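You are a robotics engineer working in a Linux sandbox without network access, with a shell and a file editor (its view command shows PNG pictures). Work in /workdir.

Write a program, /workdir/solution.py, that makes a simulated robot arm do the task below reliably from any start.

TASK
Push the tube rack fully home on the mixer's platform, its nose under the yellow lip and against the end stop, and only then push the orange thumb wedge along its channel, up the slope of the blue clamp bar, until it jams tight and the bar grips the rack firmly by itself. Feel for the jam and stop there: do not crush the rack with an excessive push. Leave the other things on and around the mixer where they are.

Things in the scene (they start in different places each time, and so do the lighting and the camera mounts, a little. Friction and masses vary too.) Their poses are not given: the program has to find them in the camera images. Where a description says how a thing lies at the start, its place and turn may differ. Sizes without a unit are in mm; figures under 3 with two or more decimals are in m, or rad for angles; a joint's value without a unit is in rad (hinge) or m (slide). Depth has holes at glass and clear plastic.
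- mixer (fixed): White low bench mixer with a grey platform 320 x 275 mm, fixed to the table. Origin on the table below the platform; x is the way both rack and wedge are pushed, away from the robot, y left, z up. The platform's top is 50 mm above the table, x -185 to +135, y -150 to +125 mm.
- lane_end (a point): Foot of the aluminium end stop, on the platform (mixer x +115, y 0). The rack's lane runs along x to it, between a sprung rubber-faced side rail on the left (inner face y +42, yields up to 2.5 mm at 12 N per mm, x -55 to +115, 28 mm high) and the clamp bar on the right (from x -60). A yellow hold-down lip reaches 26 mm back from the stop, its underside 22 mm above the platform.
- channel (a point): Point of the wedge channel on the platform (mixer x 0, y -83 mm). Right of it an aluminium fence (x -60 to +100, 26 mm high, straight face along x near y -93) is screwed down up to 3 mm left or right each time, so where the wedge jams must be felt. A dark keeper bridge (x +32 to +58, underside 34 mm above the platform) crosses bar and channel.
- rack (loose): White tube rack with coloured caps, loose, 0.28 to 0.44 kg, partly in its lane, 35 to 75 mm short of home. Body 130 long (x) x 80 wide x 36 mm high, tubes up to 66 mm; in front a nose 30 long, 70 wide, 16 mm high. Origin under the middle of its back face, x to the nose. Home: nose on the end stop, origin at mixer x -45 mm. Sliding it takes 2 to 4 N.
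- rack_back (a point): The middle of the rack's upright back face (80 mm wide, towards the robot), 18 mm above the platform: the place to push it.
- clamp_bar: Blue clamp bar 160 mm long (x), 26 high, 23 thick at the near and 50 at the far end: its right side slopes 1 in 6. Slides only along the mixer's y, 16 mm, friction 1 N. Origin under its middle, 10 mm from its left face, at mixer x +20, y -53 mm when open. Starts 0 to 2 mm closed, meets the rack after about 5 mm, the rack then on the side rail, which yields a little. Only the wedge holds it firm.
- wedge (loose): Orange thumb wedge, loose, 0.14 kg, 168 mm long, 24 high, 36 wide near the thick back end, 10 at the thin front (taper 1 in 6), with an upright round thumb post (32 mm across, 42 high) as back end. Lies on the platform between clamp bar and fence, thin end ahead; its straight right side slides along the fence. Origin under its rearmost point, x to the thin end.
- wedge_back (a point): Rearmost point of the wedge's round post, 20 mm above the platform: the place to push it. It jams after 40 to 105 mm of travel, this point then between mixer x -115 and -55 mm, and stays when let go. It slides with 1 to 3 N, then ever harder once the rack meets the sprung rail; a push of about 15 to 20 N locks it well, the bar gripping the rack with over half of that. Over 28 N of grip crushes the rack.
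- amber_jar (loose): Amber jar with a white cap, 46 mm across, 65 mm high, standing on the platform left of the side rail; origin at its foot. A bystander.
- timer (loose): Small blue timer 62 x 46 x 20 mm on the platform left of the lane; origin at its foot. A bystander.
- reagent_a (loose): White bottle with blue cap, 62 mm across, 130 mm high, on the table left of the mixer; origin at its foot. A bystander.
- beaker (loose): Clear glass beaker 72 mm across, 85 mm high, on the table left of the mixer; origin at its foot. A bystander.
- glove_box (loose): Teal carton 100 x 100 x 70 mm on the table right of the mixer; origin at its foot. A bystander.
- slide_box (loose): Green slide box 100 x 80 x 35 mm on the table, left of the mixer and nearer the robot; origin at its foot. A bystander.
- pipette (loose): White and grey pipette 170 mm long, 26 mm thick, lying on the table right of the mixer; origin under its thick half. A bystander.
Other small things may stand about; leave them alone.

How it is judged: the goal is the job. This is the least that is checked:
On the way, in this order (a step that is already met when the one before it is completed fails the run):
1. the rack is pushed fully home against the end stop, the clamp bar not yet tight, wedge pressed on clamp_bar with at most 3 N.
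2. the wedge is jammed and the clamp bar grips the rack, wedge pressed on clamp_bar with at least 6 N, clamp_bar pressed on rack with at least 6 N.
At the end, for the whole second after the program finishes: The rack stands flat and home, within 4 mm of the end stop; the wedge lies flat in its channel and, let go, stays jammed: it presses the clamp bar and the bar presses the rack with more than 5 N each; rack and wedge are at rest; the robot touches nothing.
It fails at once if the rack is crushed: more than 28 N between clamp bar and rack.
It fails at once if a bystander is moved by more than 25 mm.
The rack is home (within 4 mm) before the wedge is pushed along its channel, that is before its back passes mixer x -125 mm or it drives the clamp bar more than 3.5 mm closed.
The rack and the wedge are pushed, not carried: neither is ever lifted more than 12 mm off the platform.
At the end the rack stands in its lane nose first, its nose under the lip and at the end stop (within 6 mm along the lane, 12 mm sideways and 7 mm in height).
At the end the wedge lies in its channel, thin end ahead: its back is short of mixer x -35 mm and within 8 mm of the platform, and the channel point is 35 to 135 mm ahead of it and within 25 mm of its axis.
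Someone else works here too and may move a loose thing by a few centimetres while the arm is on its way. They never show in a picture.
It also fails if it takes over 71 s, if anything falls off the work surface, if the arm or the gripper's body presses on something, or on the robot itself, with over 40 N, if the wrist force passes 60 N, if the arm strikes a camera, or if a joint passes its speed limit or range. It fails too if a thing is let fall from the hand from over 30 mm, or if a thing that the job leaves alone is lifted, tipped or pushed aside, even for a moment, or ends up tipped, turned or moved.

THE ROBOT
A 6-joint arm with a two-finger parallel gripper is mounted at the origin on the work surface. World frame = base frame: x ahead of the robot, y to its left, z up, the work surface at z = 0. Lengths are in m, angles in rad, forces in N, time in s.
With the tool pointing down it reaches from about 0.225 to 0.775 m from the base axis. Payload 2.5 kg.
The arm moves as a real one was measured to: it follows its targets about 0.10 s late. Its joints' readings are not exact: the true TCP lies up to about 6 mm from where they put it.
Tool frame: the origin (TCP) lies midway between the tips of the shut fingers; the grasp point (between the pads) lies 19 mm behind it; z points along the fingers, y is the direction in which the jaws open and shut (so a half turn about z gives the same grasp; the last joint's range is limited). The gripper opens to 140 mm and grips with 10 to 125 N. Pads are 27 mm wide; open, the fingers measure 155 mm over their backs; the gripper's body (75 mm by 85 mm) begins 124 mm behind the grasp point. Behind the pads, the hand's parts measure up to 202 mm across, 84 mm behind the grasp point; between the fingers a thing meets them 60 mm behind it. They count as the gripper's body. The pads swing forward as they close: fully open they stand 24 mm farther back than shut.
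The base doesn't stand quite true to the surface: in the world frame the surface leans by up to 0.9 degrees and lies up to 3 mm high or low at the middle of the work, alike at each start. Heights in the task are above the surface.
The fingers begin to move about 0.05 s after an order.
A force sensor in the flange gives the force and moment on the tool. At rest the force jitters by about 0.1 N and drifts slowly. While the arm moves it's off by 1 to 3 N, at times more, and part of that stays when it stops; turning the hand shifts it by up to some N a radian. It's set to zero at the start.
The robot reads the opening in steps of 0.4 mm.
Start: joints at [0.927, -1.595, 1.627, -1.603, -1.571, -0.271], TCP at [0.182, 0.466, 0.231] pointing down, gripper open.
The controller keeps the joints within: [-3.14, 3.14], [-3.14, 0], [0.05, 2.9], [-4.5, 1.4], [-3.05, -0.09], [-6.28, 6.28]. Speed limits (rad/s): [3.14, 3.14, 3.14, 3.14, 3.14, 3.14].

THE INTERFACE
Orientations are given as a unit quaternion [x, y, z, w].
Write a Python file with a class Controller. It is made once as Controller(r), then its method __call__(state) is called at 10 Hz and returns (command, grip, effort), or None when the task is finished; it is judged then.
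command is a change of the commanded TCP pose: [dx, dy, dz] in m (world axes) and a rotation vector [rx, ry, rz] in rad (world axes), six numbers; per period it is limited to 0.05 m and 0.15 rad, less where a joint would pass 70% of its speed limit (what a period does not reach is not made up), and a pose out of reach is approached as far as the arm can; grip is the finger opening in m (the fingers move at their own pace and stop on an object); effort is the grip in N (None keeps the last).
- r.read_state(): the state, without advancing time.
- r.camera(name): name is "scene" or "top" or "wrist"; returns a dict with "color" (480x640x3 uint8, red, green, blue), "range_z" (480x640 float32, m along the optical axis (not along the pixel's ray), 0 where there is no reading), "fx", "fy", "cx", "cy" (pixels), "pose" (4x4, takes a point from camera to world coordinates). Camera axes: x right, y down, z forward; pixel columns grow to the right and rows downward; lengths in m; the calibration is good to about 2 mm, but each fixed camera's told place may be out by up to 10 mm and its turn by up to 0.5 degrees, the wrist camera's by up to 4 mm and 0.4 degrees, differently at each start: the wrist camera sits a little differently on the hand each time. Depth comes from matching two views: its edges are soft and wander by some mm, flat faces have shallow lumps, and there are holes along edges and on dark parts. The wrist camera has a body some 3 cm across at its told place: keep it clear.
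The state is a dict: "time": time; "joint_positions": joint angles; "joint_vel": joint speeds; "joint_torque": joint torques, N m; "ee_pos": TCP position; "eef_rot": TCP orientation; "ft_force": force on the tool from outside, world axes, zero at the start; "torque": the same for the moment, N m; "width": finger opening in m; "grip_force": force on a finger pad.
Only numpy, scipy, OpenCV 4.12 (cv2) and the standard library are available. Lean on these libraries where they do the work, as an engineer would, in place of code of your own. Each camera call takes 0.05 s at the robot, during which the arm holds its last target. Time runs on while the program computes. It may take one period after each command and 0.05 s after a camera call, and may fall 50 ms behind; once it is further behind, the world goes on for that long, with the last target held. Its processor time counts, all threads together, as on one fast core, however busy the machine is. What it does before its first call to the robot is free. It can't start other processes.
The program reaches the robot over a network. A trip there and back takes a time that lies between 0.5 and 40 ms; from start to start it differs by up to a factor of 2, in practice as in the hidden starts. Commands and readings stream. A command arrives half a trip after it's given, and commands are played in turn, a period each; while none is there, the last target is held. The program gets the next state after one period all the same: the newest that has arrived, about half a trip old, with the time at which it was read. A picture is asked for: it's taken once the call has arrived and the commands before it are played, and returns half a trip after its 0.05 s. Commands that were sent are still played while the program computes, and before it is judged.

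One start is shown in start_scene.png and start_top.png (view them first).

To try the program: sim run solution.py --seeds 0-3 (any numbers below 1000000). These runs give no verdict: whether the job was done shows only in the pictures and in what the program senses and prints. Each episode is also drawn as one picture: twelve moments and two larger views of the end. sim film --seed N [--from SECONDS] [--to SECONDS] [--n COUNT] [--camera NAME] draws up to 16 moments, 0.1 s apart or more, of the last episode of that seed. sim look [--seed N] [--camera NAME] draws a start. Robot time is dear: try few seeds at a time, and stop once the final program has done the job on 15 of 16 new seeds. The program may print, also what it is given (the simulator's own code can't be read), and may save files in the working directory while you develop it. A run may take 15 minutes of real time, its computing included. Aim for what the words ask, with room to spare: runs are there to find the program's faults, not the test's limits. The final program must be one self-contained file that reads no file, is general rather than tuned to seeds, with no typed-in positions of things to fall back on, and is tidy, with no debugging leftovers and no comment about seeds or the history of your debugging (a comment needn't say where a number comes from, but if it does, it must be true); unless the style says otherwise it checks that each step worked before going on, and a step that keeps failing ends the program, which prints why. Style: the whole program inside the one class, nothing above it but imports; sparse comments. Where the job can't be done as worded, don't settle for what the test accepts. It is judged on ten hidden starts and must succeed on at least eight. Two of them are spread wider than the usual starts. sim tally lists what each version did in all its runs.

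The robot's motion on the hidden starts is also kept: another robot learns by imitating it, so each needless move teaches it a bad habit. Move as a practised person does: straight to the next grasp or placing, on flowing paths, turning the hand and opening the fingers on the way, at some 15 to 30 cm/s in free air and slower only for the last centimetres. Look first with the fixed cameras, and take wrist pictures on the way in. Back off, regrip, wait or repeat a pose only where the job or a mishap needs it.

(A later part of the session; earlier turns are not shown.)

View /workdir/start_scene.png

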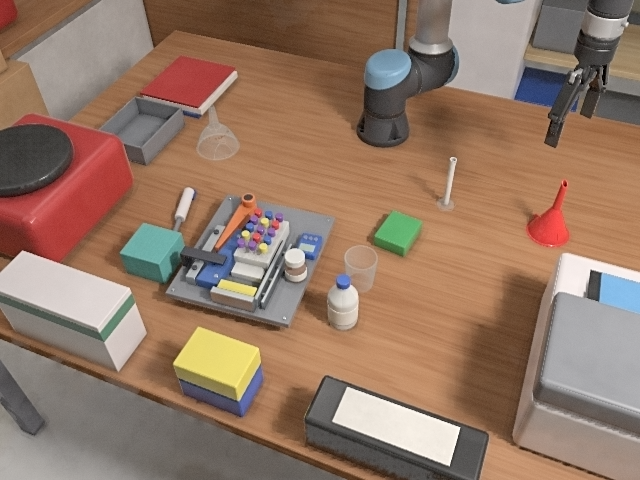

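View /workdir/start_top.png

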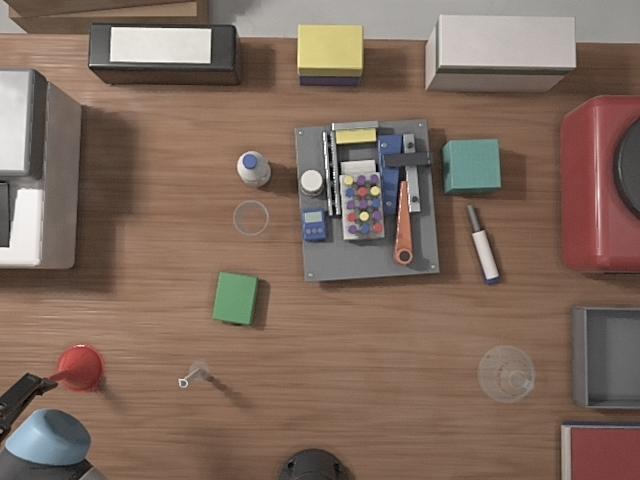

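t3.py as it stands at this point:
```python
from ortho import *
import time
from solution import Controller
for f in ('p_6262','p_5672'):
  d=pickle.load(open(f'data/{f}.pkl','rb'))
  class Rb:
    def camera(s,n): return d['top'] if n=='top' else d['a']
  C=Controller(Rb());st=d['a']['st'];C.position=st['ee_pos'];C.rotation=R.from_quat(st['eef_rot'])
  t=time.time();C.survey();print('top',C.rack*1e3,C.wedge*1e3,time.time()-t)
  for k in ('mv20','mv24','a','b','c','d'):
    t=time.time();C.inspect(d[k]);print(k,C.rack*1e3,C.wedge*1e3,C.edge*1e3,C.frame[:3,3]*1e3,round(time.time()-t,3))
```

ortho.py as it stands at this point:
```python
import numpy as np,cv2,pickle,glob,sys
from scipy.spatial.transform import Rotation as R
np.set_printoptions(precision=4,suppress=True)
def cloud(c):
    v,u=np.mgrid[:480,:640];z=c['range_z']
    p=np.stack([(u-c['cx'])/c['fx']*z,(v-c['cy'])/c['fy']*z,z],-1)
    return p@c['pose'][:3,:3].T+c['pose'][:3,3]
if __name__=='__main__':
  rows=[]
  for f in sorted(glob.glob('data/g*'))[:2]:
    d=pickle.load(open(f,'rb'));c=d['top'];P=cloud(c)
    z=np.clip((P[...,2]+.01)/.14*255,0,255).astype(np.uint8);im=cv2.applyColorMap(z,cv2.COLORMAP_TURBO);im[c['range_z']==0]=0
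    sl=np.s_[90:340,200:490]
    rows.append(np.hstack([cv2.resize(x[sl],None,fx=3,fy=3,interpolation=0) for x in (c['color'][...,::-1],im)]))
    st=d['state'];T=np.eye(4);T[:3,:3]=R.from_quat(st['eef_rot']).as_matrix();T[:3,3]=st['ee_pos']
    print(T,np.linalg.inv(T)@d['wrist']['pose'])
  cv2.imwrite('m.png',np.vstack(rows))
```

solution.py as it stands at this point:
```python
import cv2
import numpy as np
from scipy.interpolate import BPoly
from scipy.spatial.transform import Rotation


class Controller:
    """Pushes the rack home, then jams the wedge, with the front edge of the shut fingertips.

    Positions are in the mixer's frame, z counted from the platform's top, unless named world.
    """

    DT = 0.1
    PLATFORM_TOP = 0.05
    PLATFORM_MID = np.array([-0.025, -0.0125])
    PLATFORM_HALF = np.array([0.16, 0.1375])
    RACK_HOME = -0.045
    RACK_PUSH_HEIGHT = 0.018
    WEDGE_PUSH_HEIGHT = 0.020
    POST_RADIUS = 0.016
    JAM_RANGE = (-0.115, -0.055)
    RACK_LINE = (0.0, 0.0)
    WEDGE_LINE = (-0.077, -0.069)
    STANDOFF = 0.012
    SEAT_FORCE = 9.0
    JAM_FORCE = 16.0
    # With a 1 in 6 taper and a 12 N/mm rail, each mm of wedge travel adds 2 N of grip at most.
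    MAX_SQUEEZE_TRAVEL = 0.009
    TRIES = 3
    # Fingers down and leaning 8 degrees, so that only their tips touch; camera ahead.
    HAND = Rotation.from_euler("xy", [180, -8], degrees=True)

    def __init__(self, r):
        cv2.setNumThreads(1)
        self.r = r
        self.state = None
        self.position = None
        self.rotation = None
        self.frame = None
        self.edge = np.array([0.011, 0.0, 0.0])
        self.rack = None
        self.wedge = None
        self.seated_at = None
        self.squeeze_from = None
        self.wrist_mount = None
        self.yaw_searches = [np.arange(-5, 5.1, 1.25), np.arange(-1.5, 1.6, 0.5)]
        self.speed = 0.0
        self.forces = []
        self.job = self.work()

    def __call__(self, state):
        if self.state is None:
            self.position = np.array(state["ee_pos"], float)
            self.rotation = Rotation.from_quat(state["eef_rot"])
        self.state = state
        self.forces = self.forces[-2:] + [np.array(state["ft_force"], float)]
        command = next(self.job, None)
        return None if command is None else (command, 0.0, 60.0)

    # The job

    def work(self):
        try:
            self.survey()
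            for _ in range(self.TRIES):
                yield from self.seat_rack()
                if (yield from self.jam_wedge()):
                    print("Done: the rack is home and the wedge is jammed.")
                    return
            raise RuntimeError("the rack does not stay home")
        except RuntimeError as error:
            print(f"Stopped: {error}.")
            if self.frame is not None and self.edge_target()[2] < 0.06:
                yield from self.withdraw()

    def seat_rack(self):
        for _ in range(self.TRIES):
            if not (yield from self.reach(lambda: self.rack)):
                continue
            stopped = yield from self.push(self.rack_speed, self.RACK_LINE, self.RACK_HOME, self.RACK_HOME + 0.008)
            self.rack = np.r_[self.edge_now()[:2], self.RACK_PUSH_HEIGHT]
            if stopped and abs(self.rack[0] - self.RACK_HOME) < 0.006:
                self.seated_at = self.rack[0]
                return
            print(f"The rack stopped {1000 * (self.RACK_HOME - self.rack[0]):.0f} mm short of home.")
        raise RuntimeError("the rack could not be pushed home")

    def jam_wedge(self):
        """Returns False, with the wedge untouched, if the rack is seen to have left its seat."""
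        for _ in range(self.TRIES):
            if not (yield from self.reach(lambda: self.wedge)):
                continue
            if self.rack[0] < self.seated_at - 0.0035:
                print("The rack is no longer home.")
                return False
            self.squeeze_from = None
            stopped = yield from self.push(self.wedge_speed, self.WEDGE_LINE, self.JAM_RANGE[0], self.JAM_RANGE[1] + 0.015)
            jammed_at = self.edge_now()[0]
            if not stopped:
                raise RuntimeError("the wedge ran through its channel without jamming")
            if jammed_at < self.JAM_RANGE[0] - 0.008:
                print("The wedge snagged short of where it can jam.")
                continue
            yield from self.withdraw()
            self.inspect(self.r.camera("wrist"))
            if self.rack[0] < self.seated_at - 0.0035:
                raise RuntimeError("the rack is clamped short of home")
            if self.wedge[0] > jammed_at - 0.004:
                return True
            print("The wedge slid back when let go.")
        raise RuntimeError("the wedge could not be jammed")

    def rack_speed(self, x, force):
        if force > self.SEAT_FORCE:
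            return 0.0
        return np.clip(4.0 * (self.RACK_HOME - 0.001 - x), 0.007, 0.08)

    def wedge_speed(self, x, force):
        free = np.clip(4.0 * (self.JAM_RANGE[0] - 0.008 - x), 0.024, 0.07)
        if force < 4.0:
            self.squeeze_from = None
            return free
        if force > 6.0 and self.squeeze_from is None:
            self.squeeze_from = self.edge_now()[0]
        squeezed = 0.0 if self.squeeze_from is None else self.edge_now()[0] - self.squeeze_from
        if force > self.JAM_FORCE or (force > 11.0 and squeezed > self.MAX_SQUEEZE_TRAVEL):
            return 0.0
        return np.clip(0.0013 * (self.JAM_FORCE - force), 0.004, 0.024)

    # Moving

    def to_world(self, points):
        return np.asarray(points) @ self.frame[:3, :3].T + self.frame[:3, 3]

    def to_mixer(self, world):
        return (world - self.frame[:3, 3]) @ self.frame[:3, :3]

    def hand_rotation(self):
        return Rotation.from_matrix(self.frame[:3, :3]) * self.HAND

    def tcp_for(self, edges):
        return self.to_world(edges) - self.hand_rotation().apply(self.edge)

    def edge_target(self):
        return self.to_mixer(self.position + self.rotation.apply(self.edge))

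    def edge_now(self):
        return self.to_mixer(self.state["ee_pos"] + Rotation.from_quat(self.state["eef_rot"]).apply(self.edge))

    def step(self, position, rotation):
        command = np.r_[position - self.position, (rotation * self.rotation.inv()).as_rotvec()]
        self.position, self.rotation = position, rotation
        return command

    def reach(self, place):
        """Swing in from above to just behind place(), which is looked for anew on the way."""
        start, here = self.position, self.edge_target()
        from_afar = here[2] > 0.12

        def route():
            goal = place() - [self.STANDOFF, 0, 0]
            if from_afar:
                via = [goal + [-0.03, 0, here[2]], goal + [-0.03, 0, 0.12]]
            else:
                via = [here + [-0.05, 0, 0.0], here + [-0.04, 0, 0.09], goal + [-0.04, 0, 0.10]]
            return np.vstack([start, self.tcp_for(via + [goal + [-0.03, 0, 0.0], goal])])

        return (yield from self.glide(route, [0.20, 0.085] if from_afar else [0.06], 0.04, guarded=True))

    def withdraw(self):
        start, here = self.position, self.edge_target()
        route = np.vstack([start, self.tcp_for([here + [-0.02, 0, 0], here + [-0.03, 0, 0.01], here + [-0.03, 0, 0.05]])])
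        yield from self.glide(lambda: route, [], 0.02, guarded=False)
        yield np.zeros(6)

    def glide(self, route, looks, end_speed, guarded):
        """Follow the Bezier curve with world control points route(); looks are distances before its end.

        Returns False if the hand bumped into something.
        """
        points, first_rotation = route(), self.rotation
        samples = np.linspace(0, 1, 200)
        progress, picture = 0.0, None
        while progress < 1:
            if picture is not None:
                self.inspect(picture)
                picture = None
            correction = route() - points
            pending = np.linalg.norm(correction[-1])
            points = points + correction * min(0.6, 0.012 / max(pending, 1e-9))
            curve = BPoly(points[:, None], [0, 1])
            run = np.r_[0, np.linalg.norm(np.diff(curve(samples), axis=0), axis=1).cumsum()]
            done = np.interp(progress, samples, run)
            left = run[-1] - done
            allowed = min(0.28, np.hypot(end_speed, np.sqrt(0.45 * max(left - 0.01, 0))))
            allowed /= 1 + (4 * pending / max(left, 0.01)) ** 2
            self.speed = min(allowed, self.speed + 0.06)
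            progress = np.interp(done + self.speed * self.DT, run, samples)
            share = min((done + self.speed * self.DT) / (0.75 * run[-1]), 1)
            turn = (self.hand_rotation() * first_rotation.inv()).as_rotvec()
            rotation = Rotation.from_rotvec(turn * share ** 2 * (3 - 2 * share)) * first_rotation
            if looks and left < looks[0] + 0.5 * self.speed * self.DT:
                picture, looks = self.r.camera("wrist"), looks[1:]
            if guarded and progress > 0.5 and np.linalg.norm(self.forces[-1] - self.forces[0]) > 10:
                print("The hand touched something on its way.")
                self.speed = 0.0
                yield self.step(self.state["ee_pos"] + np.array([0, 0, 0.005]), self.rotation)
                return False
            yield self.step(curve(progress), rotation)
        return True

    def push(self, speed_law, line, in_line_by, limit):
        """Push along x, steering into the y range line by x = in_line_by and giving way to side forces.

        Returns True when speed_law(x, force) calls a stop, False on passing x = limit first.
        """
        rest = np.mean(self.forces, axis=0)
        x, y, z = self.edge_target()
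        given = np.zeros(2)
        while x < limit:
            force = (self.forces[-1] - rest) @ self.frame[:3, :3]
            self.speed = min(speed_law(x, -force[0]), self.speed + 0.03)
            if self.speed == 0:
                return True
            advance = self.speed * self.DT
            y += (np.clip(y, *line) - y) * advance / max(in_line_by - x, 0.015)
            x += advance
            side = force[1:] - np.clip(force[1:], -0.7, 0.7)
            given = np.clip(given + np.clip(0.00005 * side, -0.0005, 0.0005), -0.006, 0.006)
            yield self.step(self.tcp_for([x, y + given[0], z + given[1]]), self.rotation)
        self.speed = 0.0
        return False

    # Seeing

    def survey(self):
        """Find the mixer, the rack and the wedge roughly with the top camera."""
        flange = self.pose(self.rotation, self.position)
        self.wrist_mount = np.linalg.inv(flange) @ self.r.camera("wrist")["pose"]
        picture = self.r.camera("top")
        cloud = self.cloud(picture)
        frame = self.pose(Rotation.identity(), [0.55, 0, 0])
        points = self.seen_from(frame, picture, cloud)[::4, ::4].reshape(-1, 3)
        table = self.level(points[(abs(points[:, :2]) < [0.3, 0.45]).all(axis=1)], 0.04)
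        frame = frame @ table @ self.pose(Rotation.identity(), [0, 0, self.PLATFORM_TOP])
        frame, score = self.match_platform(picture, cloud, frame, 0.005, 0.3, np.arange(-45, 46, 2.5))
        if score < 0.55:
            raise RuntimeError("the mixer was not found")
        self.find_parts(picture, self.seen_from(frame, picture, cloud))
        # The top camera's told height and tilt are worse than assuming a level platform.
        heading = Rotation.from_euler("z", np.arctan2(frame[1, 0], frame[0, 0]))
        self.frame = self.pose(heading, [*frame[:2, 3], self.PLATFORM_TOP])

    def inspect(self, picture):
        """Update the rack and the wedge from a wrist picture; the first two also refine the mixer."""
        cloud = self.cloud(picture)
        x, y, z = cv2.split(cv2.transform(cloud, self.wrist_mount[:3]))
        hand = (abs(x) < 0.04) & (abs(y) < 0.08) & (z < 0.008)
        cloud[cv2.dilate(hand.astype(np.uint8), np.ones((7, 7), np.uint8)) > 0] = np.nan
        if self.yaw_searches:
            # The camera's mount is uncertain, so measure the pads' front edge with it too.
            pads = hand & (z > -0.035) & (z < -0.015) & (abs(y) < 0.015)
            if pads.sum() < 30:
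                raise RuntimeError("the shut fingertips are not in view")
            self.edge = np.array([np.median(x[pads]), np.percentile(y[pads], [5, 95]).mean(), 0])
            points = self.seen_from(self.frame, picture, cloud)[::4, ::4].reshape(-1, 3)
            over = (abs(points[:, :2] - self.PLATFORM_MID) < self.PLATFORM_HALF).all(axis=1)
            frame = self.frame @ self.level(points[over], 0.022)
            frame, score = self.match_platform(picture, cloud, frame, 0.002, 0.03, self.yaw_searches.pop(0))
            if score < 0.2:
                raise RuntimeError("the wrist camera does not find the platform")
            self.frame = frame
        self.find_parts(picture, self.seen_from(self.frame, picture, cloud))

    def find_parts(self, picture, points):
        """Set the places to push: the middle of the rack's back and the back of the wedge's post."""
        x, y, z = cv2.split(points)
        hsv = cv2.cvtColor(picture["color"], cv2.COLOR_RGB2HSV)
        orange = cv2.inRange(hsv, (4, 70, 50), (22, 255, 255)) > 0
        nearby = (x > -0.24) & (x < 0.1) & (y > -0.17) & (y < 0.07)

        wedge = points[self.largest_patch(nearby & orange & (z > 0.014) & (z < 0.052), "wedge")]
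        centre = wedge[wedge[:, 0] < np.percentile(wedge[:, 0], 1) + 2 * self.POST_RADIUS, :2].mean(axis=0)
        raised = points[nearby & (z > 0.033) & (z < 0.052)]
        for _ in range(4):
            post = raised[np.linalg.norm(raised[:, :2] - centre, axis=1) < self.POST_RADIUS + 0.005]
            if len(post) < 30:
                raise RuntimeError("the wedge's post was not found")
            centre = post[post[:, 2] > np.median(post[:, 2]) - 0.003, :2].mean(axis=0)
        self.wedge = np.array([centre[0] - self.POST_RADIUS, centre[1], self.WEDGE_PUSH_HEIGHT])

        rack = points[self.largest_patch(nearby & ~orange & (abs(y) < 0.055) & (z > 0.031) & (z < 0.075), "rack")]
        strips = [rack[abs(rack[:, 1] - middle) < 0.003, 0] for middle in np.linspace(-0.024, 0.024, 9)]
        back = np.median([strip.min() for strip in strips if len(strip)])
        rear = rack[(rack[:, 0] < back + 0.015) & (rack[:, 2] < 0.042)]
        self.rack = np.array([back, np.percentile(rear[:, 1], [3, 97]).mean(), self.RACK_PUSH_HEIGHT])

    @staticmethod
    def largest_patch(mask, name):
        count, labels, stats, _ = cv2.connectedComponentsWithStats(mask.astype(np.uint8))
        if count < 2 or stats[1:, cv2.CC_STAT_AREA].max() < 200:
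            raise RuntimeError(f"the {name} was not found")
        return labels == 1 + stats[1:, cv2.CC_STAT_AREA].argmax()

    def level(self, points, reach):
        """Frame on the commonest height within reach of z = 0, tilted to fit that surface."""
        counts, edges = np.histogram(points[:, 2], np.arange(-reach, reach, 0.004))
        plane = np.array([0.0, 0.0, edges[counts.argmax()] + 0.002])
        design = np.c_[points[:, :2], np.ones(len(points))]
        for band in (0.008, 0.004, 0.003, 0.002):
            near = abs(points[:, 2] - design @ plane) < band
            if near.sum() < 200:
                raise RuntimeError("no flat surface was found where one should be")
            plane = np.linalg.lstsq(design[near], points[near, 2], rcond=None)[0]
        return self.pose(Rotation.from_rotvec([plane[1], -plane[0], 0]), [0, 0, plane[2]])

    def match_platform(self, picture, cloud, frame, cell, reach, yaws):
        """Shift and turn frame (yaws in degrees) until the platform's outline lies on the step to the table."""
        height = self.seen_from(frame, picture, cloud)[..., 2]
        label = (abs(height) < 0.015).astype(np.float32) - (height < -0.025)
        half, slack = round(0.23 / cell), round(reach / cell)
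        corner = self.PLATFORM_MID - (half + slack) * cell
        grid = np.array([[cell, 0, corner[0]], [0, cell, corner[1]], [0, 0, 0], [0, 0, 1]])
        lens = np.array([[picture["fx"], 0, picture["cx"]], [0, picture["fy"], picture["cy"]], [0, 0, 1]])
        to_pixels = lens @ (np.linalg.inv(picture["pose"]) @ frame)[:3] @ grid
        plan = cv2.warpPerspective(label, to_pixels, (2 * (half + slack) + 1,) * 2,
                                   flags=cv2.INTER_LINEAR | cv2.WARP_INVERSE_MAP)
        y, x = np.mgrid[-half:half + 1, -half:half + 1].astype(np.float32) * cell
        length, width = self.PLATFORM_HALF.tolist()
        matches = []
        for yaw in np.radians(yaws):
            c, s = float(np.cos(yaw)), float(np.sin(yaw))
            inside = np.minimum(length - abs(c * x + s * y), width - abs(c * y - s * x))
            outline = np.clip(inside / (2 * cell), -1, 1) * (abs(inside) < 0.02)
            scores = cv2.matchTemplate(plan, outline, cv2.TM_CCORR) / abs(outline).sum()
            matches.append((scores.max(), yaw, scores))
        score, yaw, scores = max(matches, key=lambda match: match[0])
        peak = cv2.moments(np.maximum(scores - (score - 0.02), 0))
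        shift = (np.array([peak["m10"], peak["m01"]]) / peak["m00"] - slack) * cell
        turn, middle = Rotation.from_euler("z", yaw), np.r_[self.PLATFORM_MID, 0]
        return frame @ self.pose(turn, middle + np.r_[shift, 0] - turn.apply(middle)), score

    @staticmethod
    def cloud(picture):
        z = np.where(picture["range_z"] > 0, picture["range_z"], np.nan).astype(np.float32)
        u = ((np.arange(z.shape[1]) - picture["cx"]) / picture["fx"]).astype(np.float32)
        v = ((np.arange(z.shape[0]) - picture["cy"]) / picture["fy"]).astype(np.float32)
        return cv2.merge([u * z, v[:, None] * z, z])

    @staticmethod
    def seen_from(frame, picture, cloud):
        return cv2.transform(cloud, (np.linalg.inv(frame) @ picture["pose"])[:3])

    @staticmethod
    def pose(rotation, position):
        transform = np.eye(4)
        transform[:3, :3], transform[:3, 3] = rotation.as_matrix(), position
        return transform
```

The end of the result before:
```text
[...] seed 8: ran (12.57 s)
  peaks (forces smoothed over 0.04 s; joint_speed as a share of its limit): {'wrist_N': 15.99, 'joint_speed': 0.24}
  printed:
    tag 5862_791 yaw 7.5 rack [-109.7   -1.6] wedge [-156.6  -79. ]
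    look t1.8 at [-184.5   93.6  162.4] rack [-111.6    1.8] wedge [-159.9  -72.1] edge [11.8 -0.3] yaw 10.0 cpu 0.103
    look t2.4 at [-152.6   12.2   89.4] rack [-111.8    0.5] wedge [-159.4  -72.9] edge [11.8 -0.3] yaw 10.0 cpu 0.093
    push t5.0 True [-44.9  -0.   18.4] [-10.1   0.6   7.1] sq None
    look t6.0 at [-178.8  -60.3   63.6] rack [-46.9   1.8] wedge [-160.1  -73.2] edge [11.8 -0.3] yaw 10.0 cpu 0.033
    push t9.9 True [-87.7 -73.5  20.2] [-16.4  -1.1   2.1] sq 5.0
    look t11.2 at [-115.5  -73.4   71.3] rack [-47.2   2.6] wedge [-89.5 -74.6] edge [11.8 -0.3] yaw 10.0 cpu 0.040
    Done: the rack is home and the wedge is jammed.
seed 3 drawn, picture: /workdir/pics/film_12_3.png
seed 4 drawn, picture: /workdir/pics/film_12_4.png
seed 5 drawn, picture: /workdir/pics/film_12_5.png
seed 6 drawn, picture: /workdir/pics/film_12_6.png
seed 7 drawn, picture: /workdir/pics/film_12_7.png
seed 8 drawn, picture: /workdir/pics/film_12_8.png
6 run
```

```bash
cd /workdir; python3 - <<'E'
s=open('solution.py').read()
def rep(a,b,n=1):
    global s
    assert s.count(a)==n,a
    s=s.replace(a,b)
rep("        self.seated_at = None\n","")
rep("                self.seated_at = self.rack[0]\n","")
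rep("self.rack[0] < self.seated_at - 0.0035","not self.rack_seen_home()",2)
rep("    def rack_speed","    def rack_seen_home(self):\n        return self.rack[0] > self.RACK_HOME - 0.005\n\n    def rack_speed")
rep("via = [here + [-0.05, 0, 0.0], here + [-0.04, 0, 0.09], goal + [-0.04, 0, 0.10]]",
    "via = [here + [-0.05, 0, 0.0], [goal[0] - 0.01, here[1], 0.115], goal + [-0.04, 0, 0.10]]")
rep("[0.20, 0.085] if from_afar else [0.06]","[0.22, 0.11] if from_afar else [0.085]")
rep("""            centre = post[post[:, 2] > np.median(post[:, 2]) - 0.003, :2].mean(axis=0)
""","""            top = post[post[:, 2] > np.median(post[:, 2]) - 0.003, :2]
            centre = np.array(cv2.minEnclosingCircle(1000 * top)[0]) / 1000
""")
open('solution.py','w').write(s)
E
python3 t3.py | cut -c1-75
cat > t4.py <<'E'
from ortho import *
from solution import Controller as B
np.set_printoptions(precision=0)
class Rb:
    def camera(s,n): s.at=s.C.edge_target(); return 1
def trial(kind,d,start,rack0=-.085,wedge0=-.158,v=False):
    r=Rb();C=B(r);r.C=C;C.frame=np.eye(4);C.rotation=C.HAND;C.position=C.tcp_for(np.array(start));C.forces=[np.zeros(3)]
    C.rack=np.array([rack0,0,.018]);C.wedge=np.array([wedge0,-.072,.02]);rk,wd=C.rack.copy(),C.wedge.copy()
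    (rk if kind=='rack' else wd)[:2]+=d;n=[2 if start[2]>.12 else 1]
    def ins(p):
        n[0]-=1
        if n[0]==0:C.rack,C.wedge=rk,wd
    C.inspect=ins;P=[C.edge_target()]
    for c in C.reach(lambda:getattr(C,kind)):P.append(C.edge_target())
    P=np.array(P)
    if v:print(P*1e3)
    Q=np.vstack([np.linspace(a,b,8) for a,b in zip(P[2:],P[3:])])
    def box(lo,hi):
        flo=Q+[-.026,-.009,-.003];fhi=Q+[0,.009,.1]
        return np.maximum(np.maximum(lo-fhi,flo-hi).max(1),-1).min()
    cl=min(box(np.r_[rk[0],rk[1]-.04,0],np.r_[rk[0]+.13,rk[1]+.04,.036]),box(np.r_[rk[0]+.01,rk[1]-.035,0],np.r_[rk[0]+.13,rk[1]+.035,.066]))
    cw=min(box(np.r_[wd[0],wd[1]-.016,0],np.r_[wd[0]+.032,wd[1]+.016,.042]),box(np.r_[wd[0]+.01,wd[1]-.02,0],np.r_[wd[0]+.16,wd[1]+.02,.024]))
    print(kind,np.array(d)*1e3,'clear rack %.0f wedge %.0f'%(cl*1e3,cw*1e3),'look',r.at*1e3,'end err',(P[-1]-(rk if kind=='rack' else wd))*1e3,'t',len(P)/10,'zmax %.0f'%(P[:,2].max()*1e3))
D=[(0,0),(-.02,0),(-.035,0),(-.05,0),(.03,0),(0,.03),(0,-.03),(-.025,.025)]
for d in D:trial('rack',d,[-.3,.52,.18])
for d in D:trial('wedge',d,[-.044,0,.018],rack0=-.045,v=d==(0,0))
trial('rack',(0,0),[-.172,-.072,.02],rack0=-.07);trial('rack',(0,0),[-.06,0,.018],rack0=-.06);trial('wedge',(0,0),[-.12,-.072,.07],rack0=-.045,wedge0=-.1)
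E
python3 t4.py
```

```text
top [-85.9527   1.0276  18.    ] [-164.8615  -71.9481   20.    ] 0.12683439
mv20 [-87.5112  -1.7493  18.    ] [-163.9859  -76.8807   20.    ] [10.8033 
mv24 [-88.0463   1.8679  18.    ] [-165.0969  -73.848    20.    ] [10.7802 
a [-89.4453   0.9275  18.    ] [-165.7028  -73.8897   20.    ] [10.7802 -1.
b [-89.1692   0.2168  18.    ] [-165.9662  -73.8907   20.    ] [10.7802 -1.
c [-90.2491   0.2794  18.    ] [-166.9028  -73.6895   20.    ] [10.7802 -1.
d [-90.5951   1.1815  18.    ] [-166.9872  -72.714    20.    ] [10.7802 -1.
top [-89.9355   5.4377  18.    ] [-158.3174  -68.4842   20.    ] 0.07401394
mv20 [-92.1091   0.3539  18.    ] [-156.2902  -74.484    20.    ] [9.5602 1
mv24 [-93.1447   1.8504  18.    ] [-157.5822  -71.7933   20.    ] [9.2768 1
a [-93.1052   0.6217  18.    ] [-158.1221  -71.1225   20.    ] [9.2768 1.29
b [-93.7848   0.9859  18.    ] [-158.6133  -72.2161   20.    ] [9.2768 1.29
c [-94.011   -0.3021  18.    ] [-156.5142  -73.6431   20.    ] [9.2768 1.29
d [-94.6719   1.2017  18.    ] [-158.7025  -71.273    20.    ] [9.2768 1.29
rack [0. 0.] clear rack 12 wedge 43 look [-135.   29.  115.] end err [-12.   0.   0.] t 3.2 zmax 183
rack [-20.   0.] clear rack 12 wedge 43 look [-135.   29.  115.] end err [-12.   0.   0.] t 3.3 zmax 183
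rack [-35.   0.] clear rack 12 wedge 43 look [-135.   29.  115.] end err [-12.   0.   0.] t 3.4 zmax 183
rack [-50.   0.] clear rack 12 wedge 43 look [-135.   29.  115.] end err [-12.   0.   0.] t 3.5 zmax 183
rack [30.  0.] clear rack 12 wedge 43 look [-135.   29.  115.] end err [-12.   0.   0.] t 3.3 zmax 183
rack [ 0. 30.] clear rack 12 wedge 64 look [-135.   29.  115.] end err [-12.  -0.   0.] t 3.3 zmax 183
rack [  0. -30.] clear rack 12 wedge 13 look [-135.   29.  115.] end err [-12.   0.   0.] t 3.3 zmax 183
rack [-25.  25.] clear rack 12 wedge 64 look [-135.   29.  115.] end err [-12.  -0.   0.] t 3.4 zmax 183
[[ -44.   -0.   18.]
 [ -50.   -0.   18.]
 [ -62.   -0.   22.]
 [ -78.   -1.   29.]
 [ -99.   -4.   41.]
 [-122.   -9.   56.]
 [-143.  -17.   69.]
 [-162.  -27.   78.]
 [-179.  -40.   80.]
 [-189.  -53.   73.]
 [-192.  -62.   60.]
 [-191.  -67.   47.]
 [-187.  -70.   36.]
 [-183.  -71.   28.]
 [-178.  -72.   23.]
 [-175.  -72.   21.]
 [-171.  -72.   20.]
 [-170.  -72.   20.]]
wedge [0. 0.] clear rack 17 wedge 12 look [-179.  -40.   80.] end err [-12.   0.   0.] t 1.8 zmax 80
wedge [-20.   0.] clear rack 17 wedge 12 look [-179.  -40.   80.] end err [-12.   0.   0.] t 1.9 zmax 80
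wedge [-35.   0.] clear rack 17 wedge 12 look [-179.  -40.   80.] end err [-12.   0.   0.] t 2.0 zmax 80
wedge [-50.   0.] clear rack 17 wedge 12 look [-179.  -40.   80.] end err [-12.   0.   0.] t 2.1 zmax 80
wedge [30.  0.] clear rack 17 wedge 12 look [-179.  -40.   80.] end err [-12.   0.   0.] t 1.9 zmax 80
wedge [ 0. 30.] clear rack 17 wedge 9 look [-179.  -40.   80.] end err [-12.  -0.   0.] t 1.9 zmax 80
wedge [  0. -30.] clear rack 17 wedge 12 look [-179.  -40.   80.] end err [-12.   0.   0.] t 2.0 zmax 80
wedge [-25.  25.] clear rack 17 wedge 12 look [-179.  -40.   80.] end err [-12.  -0.   0.] t 2.0 zmax 80
rack [0. 0.] clear rack 12 wedge 8 look [-125.  -34.   80.] end err [-12.   0.   0.] t 1.6 zmax 80
rack [0. 0.] clear rack 12 wedge 43 look [-93.   0.  60.] end err [-12.   0.   0.] t 1.4 zmax 79
wedge [0. 0.] clear rack 67 wedge 12 look [-143.  -72.   90.] end err [-12.   0.   0.] t 1.3 zmax 90
```

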